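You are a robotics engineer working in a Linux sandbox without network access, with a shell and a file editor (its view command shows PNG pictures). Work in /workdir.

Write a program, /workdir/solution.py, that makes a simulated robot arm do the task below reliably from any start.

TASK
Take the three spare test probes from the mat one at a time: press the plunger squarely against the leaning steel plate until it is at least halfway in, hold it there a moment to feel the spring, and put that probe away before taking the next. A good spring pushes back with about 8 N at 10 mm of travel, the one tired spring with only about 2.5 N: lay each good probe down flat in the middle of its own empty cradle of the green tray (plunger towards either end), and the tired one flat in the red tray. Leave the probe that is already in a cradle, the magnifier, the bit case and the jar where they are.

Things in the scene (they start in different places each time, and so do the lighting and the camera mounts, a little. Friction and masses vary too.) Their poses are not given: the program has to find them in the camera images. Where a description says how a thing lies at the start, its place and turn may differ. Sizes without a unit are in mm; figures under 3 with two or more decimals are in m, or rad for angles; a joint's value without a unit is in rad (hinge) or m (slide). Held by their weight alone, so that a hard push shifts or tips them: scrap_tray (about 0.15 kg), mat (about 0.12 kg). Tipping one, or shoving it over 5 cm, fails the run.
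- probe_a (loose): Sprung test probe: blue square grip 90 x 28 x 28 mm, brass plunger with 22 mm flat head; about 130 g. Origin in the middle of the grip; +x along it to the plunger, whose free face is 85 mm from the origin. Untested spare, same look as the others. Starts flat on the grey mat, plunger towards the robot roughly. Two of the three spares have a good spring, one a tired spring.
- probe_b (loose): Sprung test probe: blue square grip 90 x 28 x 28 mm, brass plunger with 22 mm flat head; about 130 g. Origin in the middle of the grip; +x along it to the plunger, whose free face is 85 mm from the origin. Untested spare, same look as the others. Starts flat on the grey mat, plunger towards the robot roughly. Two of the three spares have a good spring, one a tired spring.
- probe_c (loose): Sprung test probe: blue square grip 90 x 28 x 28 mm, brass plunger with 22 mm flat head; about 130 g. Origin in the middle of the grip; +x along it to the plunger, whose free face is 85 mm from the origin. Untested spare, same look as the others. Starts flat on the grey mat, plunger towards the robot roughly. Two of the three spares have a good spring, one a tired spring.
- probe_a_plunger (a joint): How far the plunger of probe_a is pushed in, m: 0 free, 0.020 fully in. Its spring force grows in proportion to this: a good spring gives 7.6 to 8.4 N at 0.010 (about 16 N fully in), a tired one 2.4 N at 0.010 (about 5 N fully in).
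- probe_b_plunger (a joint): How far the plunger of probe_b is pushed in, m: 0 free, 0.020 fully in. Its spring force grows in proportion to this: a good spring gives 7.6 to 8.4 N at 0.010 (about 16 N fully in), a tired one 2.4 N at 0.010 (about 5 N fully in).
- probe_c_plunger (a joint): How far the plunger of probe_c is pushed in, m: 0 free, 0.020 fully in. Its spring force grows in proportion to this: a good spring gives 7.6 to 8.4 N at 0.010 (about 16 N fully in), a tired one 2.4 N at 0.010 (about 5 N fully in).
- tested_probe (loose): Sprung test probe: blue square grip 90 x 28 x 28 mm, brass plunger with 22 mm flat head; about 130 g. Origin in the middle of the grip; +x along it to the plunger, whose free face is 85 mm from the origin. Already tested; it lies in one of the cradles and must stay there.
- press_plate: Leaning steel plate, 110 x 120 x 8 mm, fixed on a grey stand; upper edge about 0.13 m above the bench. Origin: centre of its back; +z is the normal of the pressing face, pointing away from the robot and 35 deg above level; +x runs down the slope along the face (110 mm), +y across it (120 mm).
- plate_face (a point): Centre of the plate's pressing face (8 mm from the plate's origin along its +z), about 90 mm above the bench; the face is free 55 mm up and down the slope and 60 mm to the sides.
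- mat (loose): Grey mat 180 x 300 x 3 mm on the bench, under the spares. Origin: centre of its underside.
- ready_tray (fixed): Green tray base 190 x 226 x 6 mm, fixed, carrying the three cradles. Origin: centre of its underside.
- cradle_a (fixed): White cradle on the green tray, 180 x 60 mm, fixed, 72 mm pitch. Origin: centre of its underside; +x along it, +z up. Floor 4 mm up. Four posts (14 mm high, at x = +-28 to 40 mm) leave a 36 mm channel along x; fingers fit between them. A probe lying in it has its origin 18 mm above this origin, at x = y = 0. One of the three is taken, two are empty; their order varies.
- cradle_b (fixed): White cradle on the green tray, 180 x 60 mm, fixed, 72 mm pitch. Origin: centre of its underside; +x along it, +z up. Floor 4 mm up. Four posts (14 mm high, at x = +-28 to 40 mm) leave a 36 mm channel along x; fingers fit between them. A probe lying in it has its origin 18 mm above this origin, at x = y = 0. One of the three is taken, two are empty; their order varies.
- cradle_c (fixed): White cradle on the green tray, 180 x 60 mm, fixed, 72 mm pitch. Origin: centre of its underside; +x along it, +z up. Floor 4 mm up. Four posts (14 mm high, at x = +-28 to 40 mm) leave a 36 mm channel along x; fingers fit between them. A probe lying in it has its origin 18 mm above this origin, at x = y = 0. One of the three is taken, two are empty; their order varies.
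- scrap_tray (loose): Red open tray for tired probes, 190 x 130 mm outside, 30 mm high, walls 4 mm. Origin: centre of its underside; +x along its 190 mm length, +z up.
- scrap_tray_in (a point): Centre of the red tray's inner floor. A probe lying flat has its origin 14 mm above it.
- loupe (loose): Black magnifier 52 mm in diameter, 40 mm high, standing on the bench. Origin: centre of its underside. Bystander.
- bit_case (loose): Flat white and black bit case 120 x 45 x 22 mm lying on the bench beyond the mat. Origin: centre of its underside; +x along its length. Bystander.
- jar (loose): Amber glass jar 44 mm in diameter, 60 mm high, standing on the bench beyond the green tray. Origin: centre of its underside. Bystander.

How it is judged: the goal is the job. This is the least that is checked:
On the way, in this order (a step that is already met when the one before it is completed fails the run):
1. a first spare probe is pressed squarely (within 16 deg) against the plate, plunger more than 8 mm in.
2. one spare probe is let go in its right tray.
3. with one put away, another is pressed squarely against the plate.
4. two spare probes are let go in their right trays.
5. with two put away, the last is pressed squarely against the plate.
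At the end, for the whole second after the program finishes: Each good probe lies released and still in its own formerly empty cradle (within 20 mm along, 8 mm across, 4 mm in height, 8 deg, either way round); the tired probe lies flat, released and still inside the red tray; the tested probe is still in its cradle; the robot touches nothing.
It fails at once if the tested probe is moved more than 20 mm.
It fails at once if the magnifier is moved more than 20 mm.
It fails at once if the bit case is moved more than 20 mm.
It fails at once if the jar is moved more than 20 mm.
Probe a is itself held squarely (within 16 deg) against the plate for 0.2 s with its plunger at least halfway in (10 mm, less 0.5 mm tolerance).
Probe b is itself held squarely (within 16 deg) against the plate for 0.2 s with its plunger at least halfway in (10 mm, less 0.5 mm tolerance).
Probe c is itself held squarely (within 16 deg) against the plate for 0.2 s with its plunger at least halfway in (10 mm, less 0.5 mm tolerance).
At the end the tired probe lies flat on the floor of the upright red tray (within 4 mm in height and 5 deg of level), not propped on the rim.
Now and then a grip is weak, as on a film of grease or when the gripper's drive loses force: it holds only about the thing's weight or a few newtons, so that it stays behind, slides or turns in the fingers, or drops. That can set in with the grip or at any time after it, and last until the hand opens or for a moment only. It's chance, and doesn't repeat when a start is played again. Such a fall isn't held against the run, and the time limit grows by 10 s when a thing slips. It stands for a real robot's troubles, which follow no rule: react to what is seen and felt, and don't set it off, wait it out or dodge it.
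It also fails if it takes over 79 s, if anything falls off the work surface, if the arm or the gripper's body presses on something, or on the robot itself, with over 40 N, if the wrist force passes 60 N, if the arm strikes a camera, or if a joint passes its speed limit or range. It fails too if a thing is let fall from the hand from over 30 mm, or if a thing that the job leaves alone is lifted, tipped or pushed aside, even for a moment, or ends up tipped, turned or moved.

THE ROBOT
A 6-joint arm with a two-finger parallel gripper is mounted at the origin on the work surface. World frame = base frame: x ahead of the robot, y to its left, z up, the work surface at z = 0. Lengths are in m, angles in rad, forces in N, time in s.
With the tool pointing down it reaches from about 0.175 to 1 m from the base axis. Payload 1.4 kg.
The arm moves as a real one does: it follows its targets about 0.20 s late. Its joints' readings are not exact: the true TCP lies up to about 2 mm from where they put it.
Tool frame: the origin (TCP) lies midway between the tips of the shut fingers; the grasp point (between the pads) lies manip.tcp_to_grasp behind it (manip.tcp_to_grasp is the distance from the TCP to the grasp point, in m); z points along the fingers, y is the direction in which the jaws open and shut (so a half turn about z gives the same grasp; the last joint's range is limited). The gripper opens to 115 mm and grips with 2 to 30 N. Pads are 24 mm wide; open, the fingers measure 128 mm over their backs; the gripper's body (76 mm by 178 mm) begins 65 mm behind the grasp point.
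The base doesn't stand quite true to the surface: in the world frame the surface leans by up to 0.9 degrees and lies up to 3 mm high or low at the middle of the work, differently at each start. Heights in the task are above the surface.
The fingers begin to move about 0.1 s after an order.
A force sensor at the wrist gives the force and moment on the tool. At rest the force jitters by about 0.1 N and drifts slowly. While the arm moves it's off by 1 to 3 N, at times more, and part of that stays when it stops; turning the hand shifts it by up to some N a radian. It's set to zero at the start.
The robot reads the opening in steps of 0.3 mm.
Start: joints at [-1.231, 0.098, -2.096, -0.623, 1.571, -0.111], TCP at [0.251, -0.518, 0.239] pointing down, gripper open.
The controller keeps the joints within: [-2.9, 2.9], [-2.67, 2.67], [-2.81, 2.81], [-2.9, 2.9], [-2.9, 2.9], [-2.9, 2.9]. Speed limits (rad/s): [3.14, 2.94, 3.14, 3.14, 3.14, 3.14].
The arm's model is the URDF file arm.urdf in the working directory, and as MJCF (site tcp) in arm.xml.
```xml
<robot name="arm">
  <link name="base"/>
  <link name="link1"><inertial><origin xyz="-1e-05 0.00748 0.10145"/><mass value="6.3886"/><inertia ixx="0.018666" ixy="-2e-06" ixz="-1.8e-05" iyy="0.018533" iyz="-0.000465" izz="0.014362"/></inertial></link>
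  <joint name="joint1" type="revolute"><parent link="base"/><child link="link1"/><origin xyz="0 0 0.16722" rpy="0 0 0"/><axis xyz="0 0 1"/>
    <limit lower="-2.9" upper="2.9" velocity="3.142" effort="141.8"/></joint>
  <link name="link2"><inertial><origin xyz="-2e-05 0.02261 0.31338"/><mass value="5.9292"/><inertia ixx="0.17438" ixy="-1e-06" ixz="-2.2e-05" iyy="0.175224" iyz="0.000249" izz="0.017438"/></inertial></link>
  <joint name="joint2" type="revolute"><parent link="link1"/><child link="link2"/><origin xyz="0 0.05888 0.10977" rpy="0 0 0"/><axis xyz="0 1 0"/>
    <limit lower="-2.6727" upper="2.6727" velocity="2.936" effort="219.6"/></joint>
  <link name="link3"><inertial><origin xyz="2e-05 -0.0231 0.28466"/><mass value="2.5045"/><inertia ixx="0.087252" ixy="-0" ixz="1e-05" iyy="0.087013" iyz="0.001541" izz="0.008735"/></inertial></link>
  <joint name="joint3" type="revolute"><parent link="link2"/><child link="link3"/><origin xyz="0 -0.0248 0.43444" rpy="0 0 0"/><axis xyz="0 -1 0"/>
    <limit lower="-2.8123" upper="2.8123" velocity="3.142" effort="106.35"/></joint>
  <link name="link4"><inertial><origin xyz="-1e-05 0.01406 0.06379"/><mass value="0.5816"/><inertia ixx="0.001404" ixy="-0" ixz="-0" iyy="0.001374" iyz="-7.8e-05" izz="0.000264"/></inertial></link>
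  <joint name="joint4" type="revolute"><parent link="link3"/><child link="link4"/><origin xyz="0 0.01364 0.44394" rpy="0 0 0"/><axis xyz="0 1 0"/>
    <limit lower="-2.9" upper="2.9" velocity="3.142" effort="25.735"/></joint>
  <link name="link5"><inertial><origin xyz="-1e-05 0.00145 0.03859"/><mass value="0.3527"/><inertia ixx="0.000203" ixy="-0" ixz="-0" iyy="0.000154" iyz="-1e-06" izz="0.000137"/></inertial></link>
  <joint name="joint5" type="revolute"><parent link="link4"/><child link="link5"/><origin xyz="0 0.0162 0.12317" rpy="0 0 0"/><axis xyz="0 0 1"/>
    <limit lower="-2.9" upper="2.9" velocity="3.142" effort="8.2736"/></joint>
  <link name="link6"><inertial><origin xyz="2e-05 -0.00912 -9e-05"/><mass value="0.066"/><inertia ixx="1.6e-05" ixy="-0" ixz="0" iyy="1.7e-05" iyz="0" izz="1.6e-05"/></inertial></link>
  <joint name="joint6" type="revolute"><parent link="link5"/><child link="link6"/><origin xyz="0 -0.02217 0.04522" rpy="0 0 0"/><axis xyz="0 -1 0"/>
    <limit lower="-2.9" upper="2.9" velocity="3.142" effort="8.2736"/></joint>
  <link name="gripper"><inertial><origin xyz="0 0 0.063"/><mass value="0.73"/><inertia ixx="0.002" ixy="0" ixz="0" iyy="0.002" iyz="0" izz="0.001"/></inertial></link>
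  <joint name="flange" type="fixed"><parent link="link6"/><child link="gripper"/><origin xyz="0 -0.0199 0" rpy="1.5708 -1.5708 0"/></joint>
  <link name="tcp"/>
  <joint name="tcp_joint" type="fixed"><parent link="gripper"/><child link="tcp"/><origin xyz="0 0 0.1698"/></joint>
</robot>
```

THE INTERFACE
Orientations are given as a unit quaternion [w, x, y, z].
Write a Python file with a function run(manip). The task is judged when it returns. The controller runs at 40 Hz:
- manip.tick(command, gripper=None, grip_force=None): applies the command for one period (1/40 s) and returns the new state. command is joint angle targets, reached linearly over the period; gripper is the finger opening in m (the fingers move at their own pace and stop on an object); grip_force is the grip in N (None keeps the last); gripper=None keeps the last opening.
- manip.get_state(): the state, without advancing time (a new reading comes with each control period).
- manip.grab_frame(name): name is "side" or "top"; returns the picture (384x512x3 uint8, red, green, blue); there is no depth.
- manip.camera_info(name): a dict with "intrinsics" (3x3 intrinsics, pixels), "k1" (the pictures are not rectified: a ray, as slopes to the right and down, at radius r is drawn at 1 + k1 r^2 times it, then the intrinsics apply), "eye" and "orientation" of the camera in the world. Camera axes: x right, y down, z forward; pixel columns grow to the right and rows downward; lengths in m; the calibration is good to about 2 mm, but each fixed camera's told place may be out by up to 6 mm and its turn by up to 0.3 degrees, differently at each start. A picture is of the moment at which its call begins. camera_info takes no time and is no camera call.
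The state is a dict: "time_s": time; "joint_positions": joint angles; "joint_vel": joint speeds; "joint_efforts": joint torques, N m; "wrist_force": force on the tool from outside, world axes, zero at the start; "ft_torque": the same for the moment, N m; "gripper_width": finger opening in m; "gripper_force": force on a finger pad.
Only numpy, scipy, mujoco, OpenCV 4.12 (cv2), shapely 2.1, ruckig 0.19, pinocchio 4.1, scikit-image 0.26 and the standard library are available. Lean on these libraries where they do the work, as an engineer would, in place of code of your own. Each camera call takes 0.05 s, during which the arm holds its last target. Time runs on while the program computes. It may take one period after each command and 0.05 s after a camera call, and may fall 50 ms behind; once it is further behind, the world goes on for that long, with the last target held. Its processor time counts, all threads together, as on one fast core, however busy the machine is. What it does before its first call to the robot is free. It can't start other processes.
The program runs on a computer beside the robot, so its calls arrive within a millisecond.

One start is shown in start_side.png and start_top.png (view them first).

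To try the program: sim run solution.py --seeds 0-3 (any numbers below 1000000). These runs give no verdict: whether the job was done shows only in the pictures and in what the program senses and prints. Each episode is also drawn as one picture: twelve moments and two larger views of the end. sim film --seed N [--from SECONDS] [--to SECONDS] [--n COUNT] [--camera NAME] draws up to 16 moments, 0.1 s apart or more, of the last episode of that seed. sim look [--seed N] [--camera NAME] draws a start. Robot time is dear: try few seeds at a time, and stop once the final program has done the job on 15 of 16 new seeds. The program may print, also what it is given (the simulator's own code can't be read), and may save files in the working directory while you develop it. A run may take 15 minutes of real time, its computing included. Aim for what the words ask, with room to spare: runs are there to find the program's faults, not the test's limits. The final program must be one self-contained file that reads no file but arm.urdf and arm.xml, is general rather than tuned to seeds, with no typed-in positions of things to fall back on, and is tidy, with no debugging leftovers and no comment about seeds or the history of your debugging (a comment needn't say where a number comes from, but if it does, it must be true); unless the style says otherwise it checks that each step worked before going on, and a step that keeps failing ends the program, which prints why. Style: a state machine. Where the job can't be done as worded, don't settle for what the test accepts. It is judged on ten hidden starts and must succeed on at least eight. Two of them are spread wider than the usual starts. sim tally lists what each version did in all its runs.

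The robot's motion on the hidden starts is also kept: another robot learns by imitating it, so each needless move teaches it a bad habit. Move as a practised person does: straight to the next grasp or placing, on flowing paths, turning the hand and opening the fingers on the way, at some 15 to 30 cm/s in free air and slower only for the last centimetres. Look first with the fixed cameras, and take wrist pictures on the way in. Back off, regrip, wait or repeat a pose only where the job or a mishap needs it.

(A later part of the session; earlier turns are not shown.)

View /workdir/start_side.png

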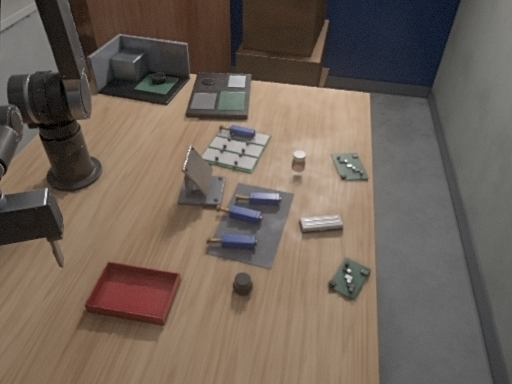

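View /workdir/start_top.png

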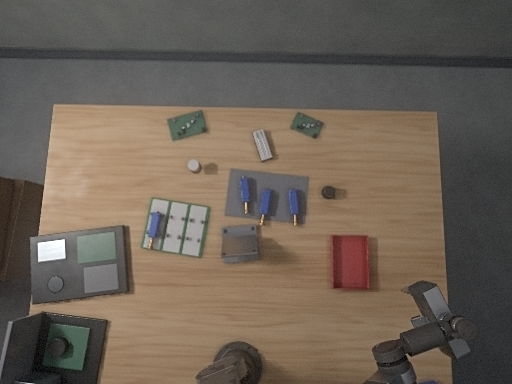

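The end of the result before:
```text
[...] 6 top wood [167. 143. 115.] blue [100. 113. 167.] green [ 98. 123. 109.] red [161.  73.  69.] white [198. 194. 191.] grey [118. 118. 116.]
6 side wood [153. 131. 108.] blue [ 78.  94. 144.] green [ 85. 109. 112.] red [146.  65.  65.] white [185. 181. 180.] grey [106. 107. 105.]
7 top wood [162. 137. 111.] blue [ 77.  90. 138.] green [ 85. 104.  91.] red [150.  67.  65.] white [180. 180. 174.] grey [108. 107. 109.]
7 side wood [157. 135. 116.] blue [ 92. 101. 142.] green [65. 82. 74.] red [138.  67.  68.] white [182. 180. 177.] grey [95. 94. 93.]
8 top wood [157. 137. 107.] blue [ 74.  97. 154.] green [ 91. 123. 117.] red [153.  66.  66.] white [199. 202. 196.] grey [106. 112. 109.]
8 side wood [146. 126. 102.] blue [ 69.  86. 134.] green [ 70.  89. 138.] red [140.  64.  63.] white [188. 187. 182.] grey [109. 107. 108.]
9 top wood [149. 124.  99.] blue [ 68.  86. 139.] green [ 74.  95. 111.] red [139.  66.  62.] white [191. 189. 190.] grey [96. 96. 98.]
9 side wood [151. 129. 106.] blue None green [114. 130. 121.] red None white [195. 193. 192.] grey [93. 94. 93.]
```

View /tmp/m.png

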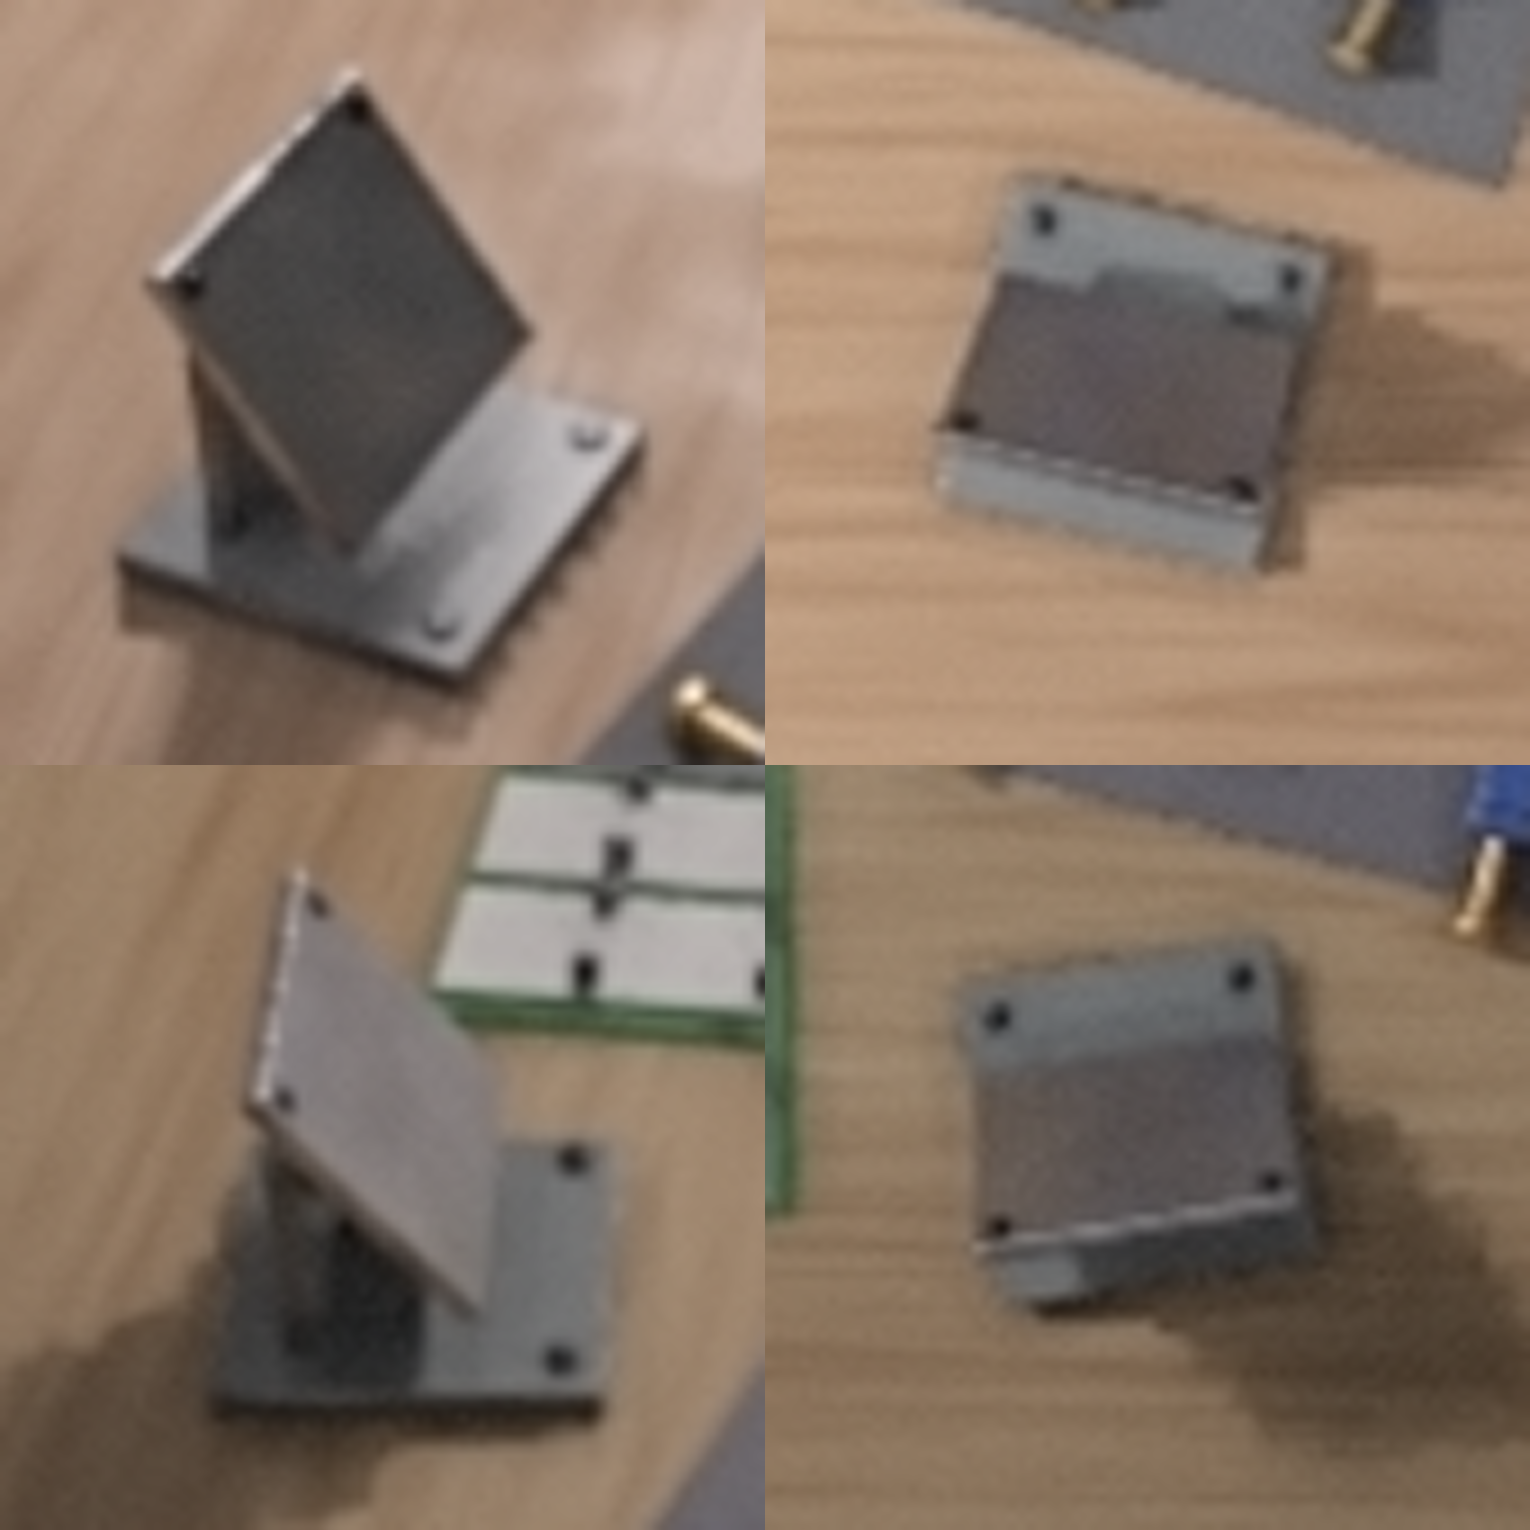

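```bash
cd /workdir; mkdir -p dev; cat > dev/vis.py <<'E'
import cv2, numpy as np
from scipy.optimize import least_squares
from scipy.spatial.transform import Rotation
from scipy.special import ndtr
cv2.setNumThreads(1)
def pose(xyz=(0,0,0), rotvec=(0,0,0)):
    T=np.eye(4); T[:3,:3]=cv2.Rodrigues(np.array(rotvec,float))[0]; T[:3,3]=xyz; return T
def flat(x,y,yaw,z=0.): return pose((x,y,z),(0,0,yaw))
def apply(T,p): return np.asarray(p)@T[:3,:3].T+T[:3,3]
class Camera:
    def __init__(s,info):
        K=np.asarray(info["intrinsics"]); s.f=K[[0,1],[0,1]]; s.c=K[:2,2]; s.k1=info["k1"]
        s.T=np.eye(4); s.T[:3,:3]=Rotation.from_quat(np.roll(info["orientation"],-1)).as_matrix(); s.T[:3,3]=info["eye"]
    def project(s,p,T=None):
        T=s.T if T is None else T
        q=(p-T[:3,3])@T[:3,:3]; u=q[...,:2]/q[...,2:]
        return u*(1+s.k1*(u*u).sum(-1,keepdims=True))*s.f+s.c
CORN=np.array([[x,y,z] for x in(-1,1) for y in(-1,1) for z in (-1,1)],float)
FACES=np.array([[0,1,3,2],[4,6,7,5],[0,4,5,1],[2,3,7,6],[0,2,6,4],[1,5,7,3]])
def box(c,size,T=np.eye(4)): return apply(T,CORN*np.array(size)/2+c)
def cover(quad,px,blur):
    e=np.roll(quad,-1,0)-quad; n=np.stack([e[:,1],-e[:,0]],1); n/=np.linalg.norm(n,axis=1,keepdims=True)+1e-9
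    d=ndtr(((n@px)-(n*quad).sum(1)[:,None])/blur)
    return np.maximum(d[0]+d[2]-1,0)*np.maximum(d[1]+d[3]-1,0)
def facing(cam,b):
    c=b[FACES].mean(1); n=c-b.mean(0); v=cam.T[:3,3]-c
    return np.flatnonzero((n*v).sum(1)/np.linalg.norm(n,axis=1)/np.linalg.norm(v,axis=1)>0.02)
def layers(cam,boxes,faces,px,blur):
    out=[];free=np.ones(px.shape[1])
    for b,fs in zip(boxes[::-1],faces[::-1]):
        uv=cam.project(b); c=[cover(uv[FACES[f]],px,blur) for f in fs]
        out+=[x*free for x in c]; free=free*np.maximum(1-sum(c),0)
    return np.array(out)
def fit(cam,img,model,x0,blur,scale,margin=4,grad=False,show=None,fs=3.,nfev=15):
    b0=model(np.array(x0)); faces=[facing(cam,b) for b in b0]
    uv=cam.project(np.vstack(b0)); lo=np.maximum(uv.min(0)-margin,0).astype(int); hi=np.minimum(uv.max(0)+margin+1,img.shape[1::-1]).astype(int)
    X,Y=np.meshgrid(np.arange(lo[0],hi[0]),np.arange(lo[1],hi[1])); px=np.stack([X.ravel(),Y.ravel()]).astype(float)
    roi=img[lo[1]:hi[1],lo[0]:hi[0]]; roi=roi.reshape(X.shape+(-1,)).transpose(2,0,1)
    m=np.zeros(X.shape,np.uint8); cv2.fillConvexPoly(m,cv2.convexHull(np.round(uv-lo).astype(np.int32)),1)
    m=cv2.dilate(m,np.ones((2*margin+1,)*2,np.uint8))>0
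    def F(a):
        if grad: return np.hstack([np.diff(a,axis=1)[:,m[1:]],np.diff(a,axis=2)[:,m[:,1:]]])
        return a[:,m]
    y=F(roi).T
    def res(x,full=False):
        L=layers(cam,model(x0+x*scale),faces,px,blur); L=np.vstack([L,np.ones(L.shape[1])]).reshape((-1,)+X.shape); A=F(L).T
        w=np.linalg.solve(A.T@A+1e-3*np.eye(A.shape[1]),A.T@y)
        if full: return np.tensordot(w.T,L,1)
        return (A@w-y).ravel()
    r=least_squares(res,np.zeros(len(x0)),loss="soft_l1",f_scale=fs,max_nfev=nfev,diff_step=None,xtol=1e-3,ftol=1e-4)
    if show is not None: show.append((roi,res(r.x,True),cam.project(np.array(model(x0+r.x*scale)))-lo))
    return x0+r.x*scale, 1-(r.fun**2).sum()/((y-y.mean(0))**2).sum()
CELL=.004; X0,Y0,NX,NY=.15,-.65,200,325
def ortho(cam,img,z):
    x,y=np.meshgrid(X0+CELL*np.arange(NX),Y0+CELL*np.arange(NY),indexing="ij")
    uv=cam.project(np.dstack([x,y,np.full_like(x,z)])).astype(np.float32)
    return cv2.remap(img,uv,None,cv2.INTER_LINEAR,borderMode=cv2.BORDER_REPLICATE)
def match(plan,rects,yaws,reach):
    n=int(reach/CELL); a=CELL*np.arange(-n,n+1); x,y=np.meshgrid(a,a,indexing="ij"); best=(-9,)
    plan=cv2.copyMakeBorder(plan,n,n,n,n,cv2.BORDER_REPLICATE)
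    for t in yaws:
        u,v=x*np.cos(t)+y*np.sin(t),y*np.cos(t)-x*np.sin(t)
        k=np.zeros_like(x)
        for (cx,cy,sx,sy,w) in rects:
            m=np.clip((sx/2-abs(u-cx))/CELL+.5,0,1)*np.clip((sy/2-abs(v-cy))/CELL+.5,0,1); k+=w*m
        s=cv2.matchTemplate(plan,k.astype(np.float32),cv2.TM_CCORR)/k[k>0].sum()
        _,v,_,(j,i)=cv2.minMaxLoc(s)
        if v>best[0]: best=(v,np.array([X0+i*CELL,Y0+j*CELL,t]))
    return best
def chans(I):
    r,g,b=I.astype(np.float32).transpose(2,0,1)
    return dict(luma=.299*r+.587*g+.114*b,mag=(r+b)/2-g,warm=r-b,blue=b-np.maximum(r,g),red=r-2*g+b)
def sheet(show,fn,z=6,per=6):
    t=[]
    for roi,mod,uv in show:
        a=roi[0];b=mod[0]-mod[0].mean()+a.mean(); lo,hi=a.min(),a.max()
        ims=[cv2.cvtColor(cv2.resize(np.clip((i-lo)/(hi-lo)*255,0,255).astype(np.uint8),None,fx=z,fy=z,interpolation=cv2.INTER_NEAREST),cv2.COLOR_GRAY2BGR) for i in (a,b)]
        for q in uv:
            for f in FACES: cv2.polylines(ims[0],[((q[f]+.5)*z).astype(np.int32)],True,(0,0,255),1)
        t.append(np.hstack(ims))
    H=max(i.shape[0] for i in t);W=max(i.shape[1] for i in t)
    t=[cv2.copyMakeBorder(i,0,H-i.shape[0],0,W-i.shape[1],0) for i in t]; t+=[t[0]*0]*(-len(t)%per)
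    cv2.imwrite(fn,np.vstack([np.hstack(t[i:i+per]) for i in range(0,len(t),per)]))
E
cat > dev/t1.py <<'E'
from vis import *
import pickle,time
np.set_printoptions(precision=4,suppress=True,linewidth=200)
show=[];out=[]
for k in range(10):
    d=pickle.load(open(f'../data/s{k}.pkl','rb')); top,side=Camera(d['top_info']),Camera(d['side_info'])
    C={n:chans((d[n].astype(float)+d[n+'2'])/2) for n in('top','side')}; c=C['top']
    t=time.time()
    yaws=np.radians(np.arange(-45,46,5))
    g=ortho(top,np.clip(-c['mag']/12,0,1),.01)
    tray=match(g,[(0,y,.18,.012,1) for y in(-.108,-.036,.036,.108)]+[(0,y,.17,.04,-.3) for y in (-.072,0,.072)],yaws,.16)
    sat=c['warm']/(c['luma']+10); wood=np.median(ortho(top,sat,0)[40:140])
    grey=np.clip(2-2.5*sat/wood,0,1)*np.clip(2+c['mag']/5,0,1)
    g=ortho(top,grey,0.003)
    mat=match(g,[(0,0,.18,.3,2),(0,0,.22,.34,-1)],yaws,.21)
    g=ortho(top,grey,0.03)
    x,y=np.meshgrid(X0+CELL*np.arange(NX),Y0+CELL*np.arange(NY),indexing="ij")
    for (cx,cy,a),(sx,sy) in ((tray[1],(.2,.236)),(mat[1],(.19,.31))):
        u,v=(x-cx)*np.cos(a)+(y-cy)*np.sin(a),(y-cy)*np.cos(a)-(x-cx)*np.sin(a); g[(abs(u)<sx/2)&(abs(v)<sy/2)]=0
    pl=match(g,[(0,0,.125,.13,2),(0,0,.175,.18,-1)],yaws[1:-1],.13)
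    print(k,tray,mat,pl,time.time()-t); out.append((tray[1],pl[1]))
pickle.dump(out,open('coarse.pkl','wb'))
E
cd dev; export OMP_NUM_THREADS=1; python3 t1.py
```

```text
0 (0.940195154260706, array([0.622, 0.278, 0.   ])) (0.9307491045923811, array([ 0.638 , -0.062 , -0.3491])) (0.9297048865568853, array([ 0.43  , -0.026 , -0.2618])) 0.20127534866333008
1 (0.7020322991143977, array([0.522 , 0.322 , 0.0873])) (0.9309307014252356, array([ 0.654 , -0.022 ,  0.2618])) (0.9147755351242187, array([0.418 , 0.07  , 0.1745])) 0.16958308219909668
2 (0.9468711506542882, array([0.594 , 0.278 , 0.0873])) (0.9395559149621924, array([ 0.658 , -0.126 , -0.1745])) (0.7171396090190111, array([0.29  , 0.462 , 0.1745])) 0.15446901321411133
3 (0.951353310260934, array([0.554 , 0.31  , 0.0873])) (0.949520040811146, array([0.654 , 0.03  , 0.0873])) (0.9319470501119537, array([0.462 , 0.05  , 0.0873])) 0.15067243576049805
4 (0.9425208243856064, array([ 0.47  ,  0.302 , -0.1745])) (0.9374394736634478, array([ 0.614 , -0.034 , -0.1745])) (0.9209944221236573, array([ 0.422 ,  0.09  , -0.1745])) 0.1562941074371338
5 (0.9515977886114572, array([0.47  , 0.246 , 0.0873])) (0.932234741072917, array([ 0.63  , -0.066 , -0.2618])) (0.9121316737617496, array([ 0.426 , -0.01  ,  0.1745])) 0.15685033798217773
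6 (0.9272631505392751, array([0.602 , 0.294 , 0.0873])) (0.9165248795111686, array([ 0.63  , -0.054 ,  0.0873])) (0.8707846437190369, array([ 0.434 ,  0.09  , -0.2618])) 0.15867018699645996
7 (0.8591513464505709, array([0.594 , 0.25  , 0.0873])) (0.9402479429434816, array([ 0.598 , -0.11  , -0.3491])) (0.5542692553987197, array([0.422 , 0.066 , 0.0873])) 0.1561603546142578
8 (0.8145412897182159, array([0.61  , 0.33  , 0.1745])) (0.9047083043018348, array([ 0.602 , -0.018 , -0.2618])) (0.9207410853936381, array([ 0.414 ,  0.058 , -0.2618])) 0.1529529094696045
9 (0.9538694140801656, array([0.51  , 0.266 , 0.0873])) (0.9375052414954124, array([ 0.658 , -0.13  , -0.0873])) (0.7886587573635963, array([0.458, 0.042, 0.   ])) 0.15588116645812988
```

```bash
cd /workdir/dev; cat > t2.py <<'E'
from vis import *
import pickle
t=[]
for k in range(10):
    d=pickle.load(open(f'../data/s{k}.pkl','rb')); top=Camera(d['top_info']); c=chans(d['top'])
    sat=c['warm']/(cv2.GaussianBlur(c['luma'],(0,0),1.3)+10); wood=np.median(ortho(top,sat,0)[40:140])
    t.append(np.hstack([ortho(top,d['top'][...,::-1].copy(),.03),np.dstack([np.clip(ortho(top,sat/wood*160+30,.03),0,255).astype(np.uint8)]*3),np.dstack([np.clip(ortho(top,c['mag']*8+128,.03),0,255).astype(np.uint8)]*3)]))
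cv2.imwrite('/tmp/m.png',np.vstack([np.hstack(t[i:i+2]) for i in range(0,10,2)]))
E
python3 t2.py
```

View /tmp/m.png

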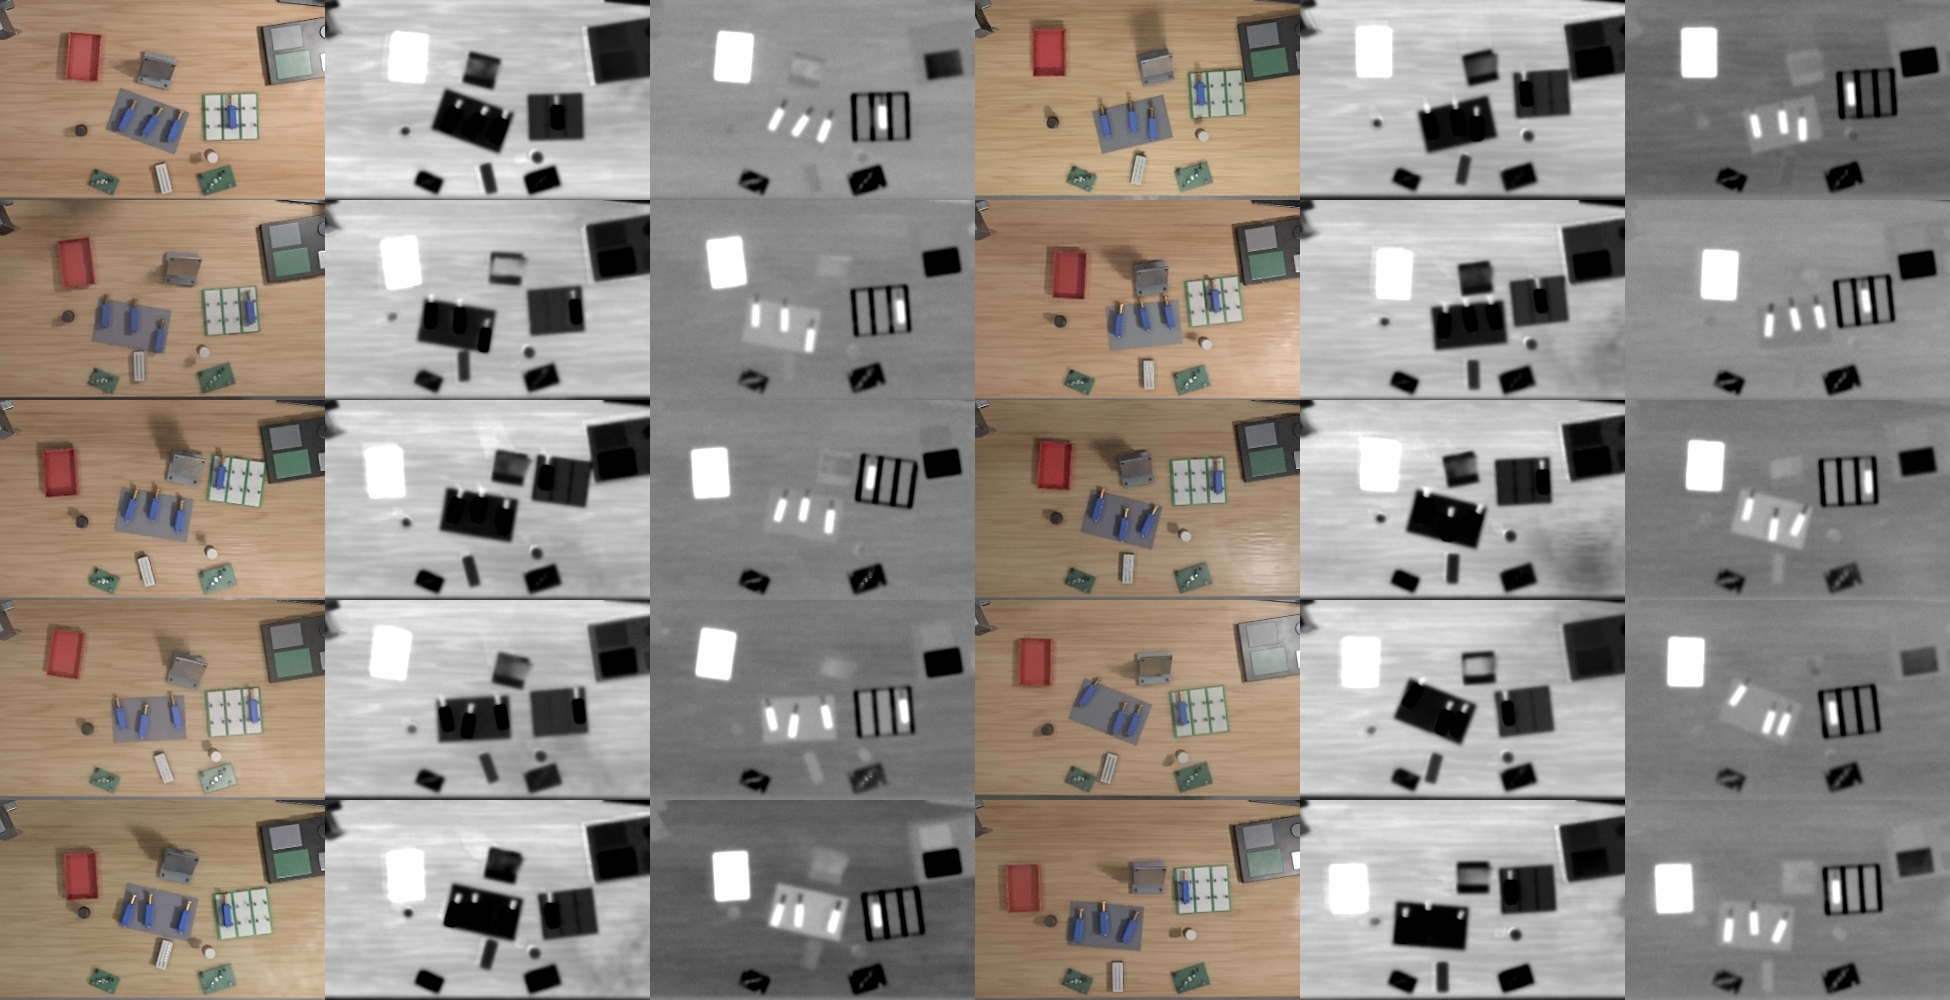

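```bash
cd /workdir/dev; cat > t3.py <<'E'
from vis import *
import pickle,time
np.set_printoptions(precision=4,suppress=True,linewidth=200)
co=pickle.load(open('coarse.pkl','rb'))
def plate(p,g):
    fx,sx,sy,th,bx,by,px,py,postx,h=g
    T=flat(*p); P=T@pose((0,0,h),(0,np.radians(55),0))
    return [box((fx,0,th/2),(sx,sy,th),T)]+[box((bx,s*by,th+.001),(.009,.009,.002),T) for s in(-1,1)]+[box((postx,0,.055),(.02,.06,.09),T),box((0,0,-.004),(.11,.12,.008),P)]+[box((px,s*py,.0005),(.008,.008,.001),P) for s in(-1,1)]
g0=np.array([0,.13,.12,.01,.05,.045,-.047,.051,-.03,.09])
show=[];G={'top':[],'side':[]}
for k in (0,3,4,5,6,8):
    d=pickle.load(open(f'../data/s{k}.pkl','rb')); p=co[k][1]
    for n in('top','side'):
        cam=Camera(d[n+'_info']); c=chans((d[n].astype(float)+d[n+'2'])/2)
        p,q=fit(cam,np.dstack([c['warm'],c['luma']*.3]),lambda x:plate(x,g0),p,1.3,np.array([.003,.003,.03]))
        x,q=fit(cam,np.dstack([c['warm']*2,cv2.GaussianBlur(c['luma'],(0,0),1.1)]),lambda x:plate(x[:3],np.r_[x[3:],.09]),np.r_[p,g0[:-1]],1.3,np.r_[.003,.003,.03,[.002]*9],grad=True,nfev=30,fs=2)
        x,q=fit(cam,c['luma'],lambda x:plate(x[:3],np.r_[x[3:],.09]),x,.7,np.r_[.003,.003,.03,[.002]*9],grad=True,show=show,nfev=30,fs=4)
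        print(k,n,x,q); G[n].append(x[3:])
for n in G: print(n,np.median(G[n],0))
sheet(show,'/tmp/m.png',z=7,per=2)
E
python3 t3.py
```

View /tmp/m.png

```text
0 top [ 0.4286 -0.0265 -0.234   0.0018  0.1395  0.1369  0.0191  0.0517  0.0498 -0.0461  0.0513 -0.0272] 0.41481750915911186
0 side [ 0.421  -0.0255 -0.2291  0.0016  0.1292  0.1257  0.015   0.054   0.0485 -0.0468  0.0516 -0.0374] 0.6561392042342076
3 top [ 0.4638  0.0458  0.1326 -0.0029  0.1335  0.1249  0.0893  0.0441  0.047  -0.0526  0.0571 -0.0407] 0.34698208118505824
3 side [ 0.4464  0.0523  0.1416  0.004   0.1314  0.1294  0.0124  0.0528  0.0504 -0.0425  0.0507 -0.0278] 0.41741442312977695
4 top [ 0.4185  0.0888 -0.1709 -0.0041  0.1287  0.1341  0.023   0.0502  0.0495 -0.0481  0.0492 -0.0357] 0.5101016131903545
4 side [ 0.4065  0.0868 -0.1551  0.0073  0.1302  0.1319  0.0145  0.0541  0.0493 -0.0447  0.0505 -0.033 ] 0.7318946257669411
5 top [ 0.4252 -0.0073  0.1813 -0.0004  0.143   0.1414 -0.008   0.0514  0.0499 -0.0507  0.0495 -0.0374] 0.44334622167636173
5 side [ 0.4237 -0.0203  0.1878  0.0042  0.1267  0.1323  0.0139  0.0539  0.0492 -0.0427  0.0511 -0.0282] 0.4222485679453176
6 top [ 0.4302  0.09   -0.2378  0.0001  0.1353  0.1319  0.044   0.0486  0.0488 -0.0537  0.052  -0.0362] 0.540729454388862
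6 side [ 0.4271  0.0897 -0.223   0.0049  0.1284  0.129   0.0134  0.0526  0.0502 -0.0438  0.0507 -0.034 ] 0.6894195072755784
8 top [ 0.4073  0.0597 -0.2081  0.0028  0.1383  0.1334  0.0229  0.0523  0.0496 -0.0495  0.0504 -0.0294] 0.4135001377373452
8 side [ 0.4044  0.0667 -0.2019  0.0032  0.129   0.1282  0.0147  0.0511  0.0506 -0.0475  0.0507 -0.0369] 0.5483704596424703
top [-0.0001  0.1368  0.1337  0.023   0.0508  0.0496 -0.0501  0.0509 -0.0359]
side [ 0.0041  0.1291  0.1292  0.0142  0.0534  0.0497 -0.0443  0.0507 -0.0335]
```

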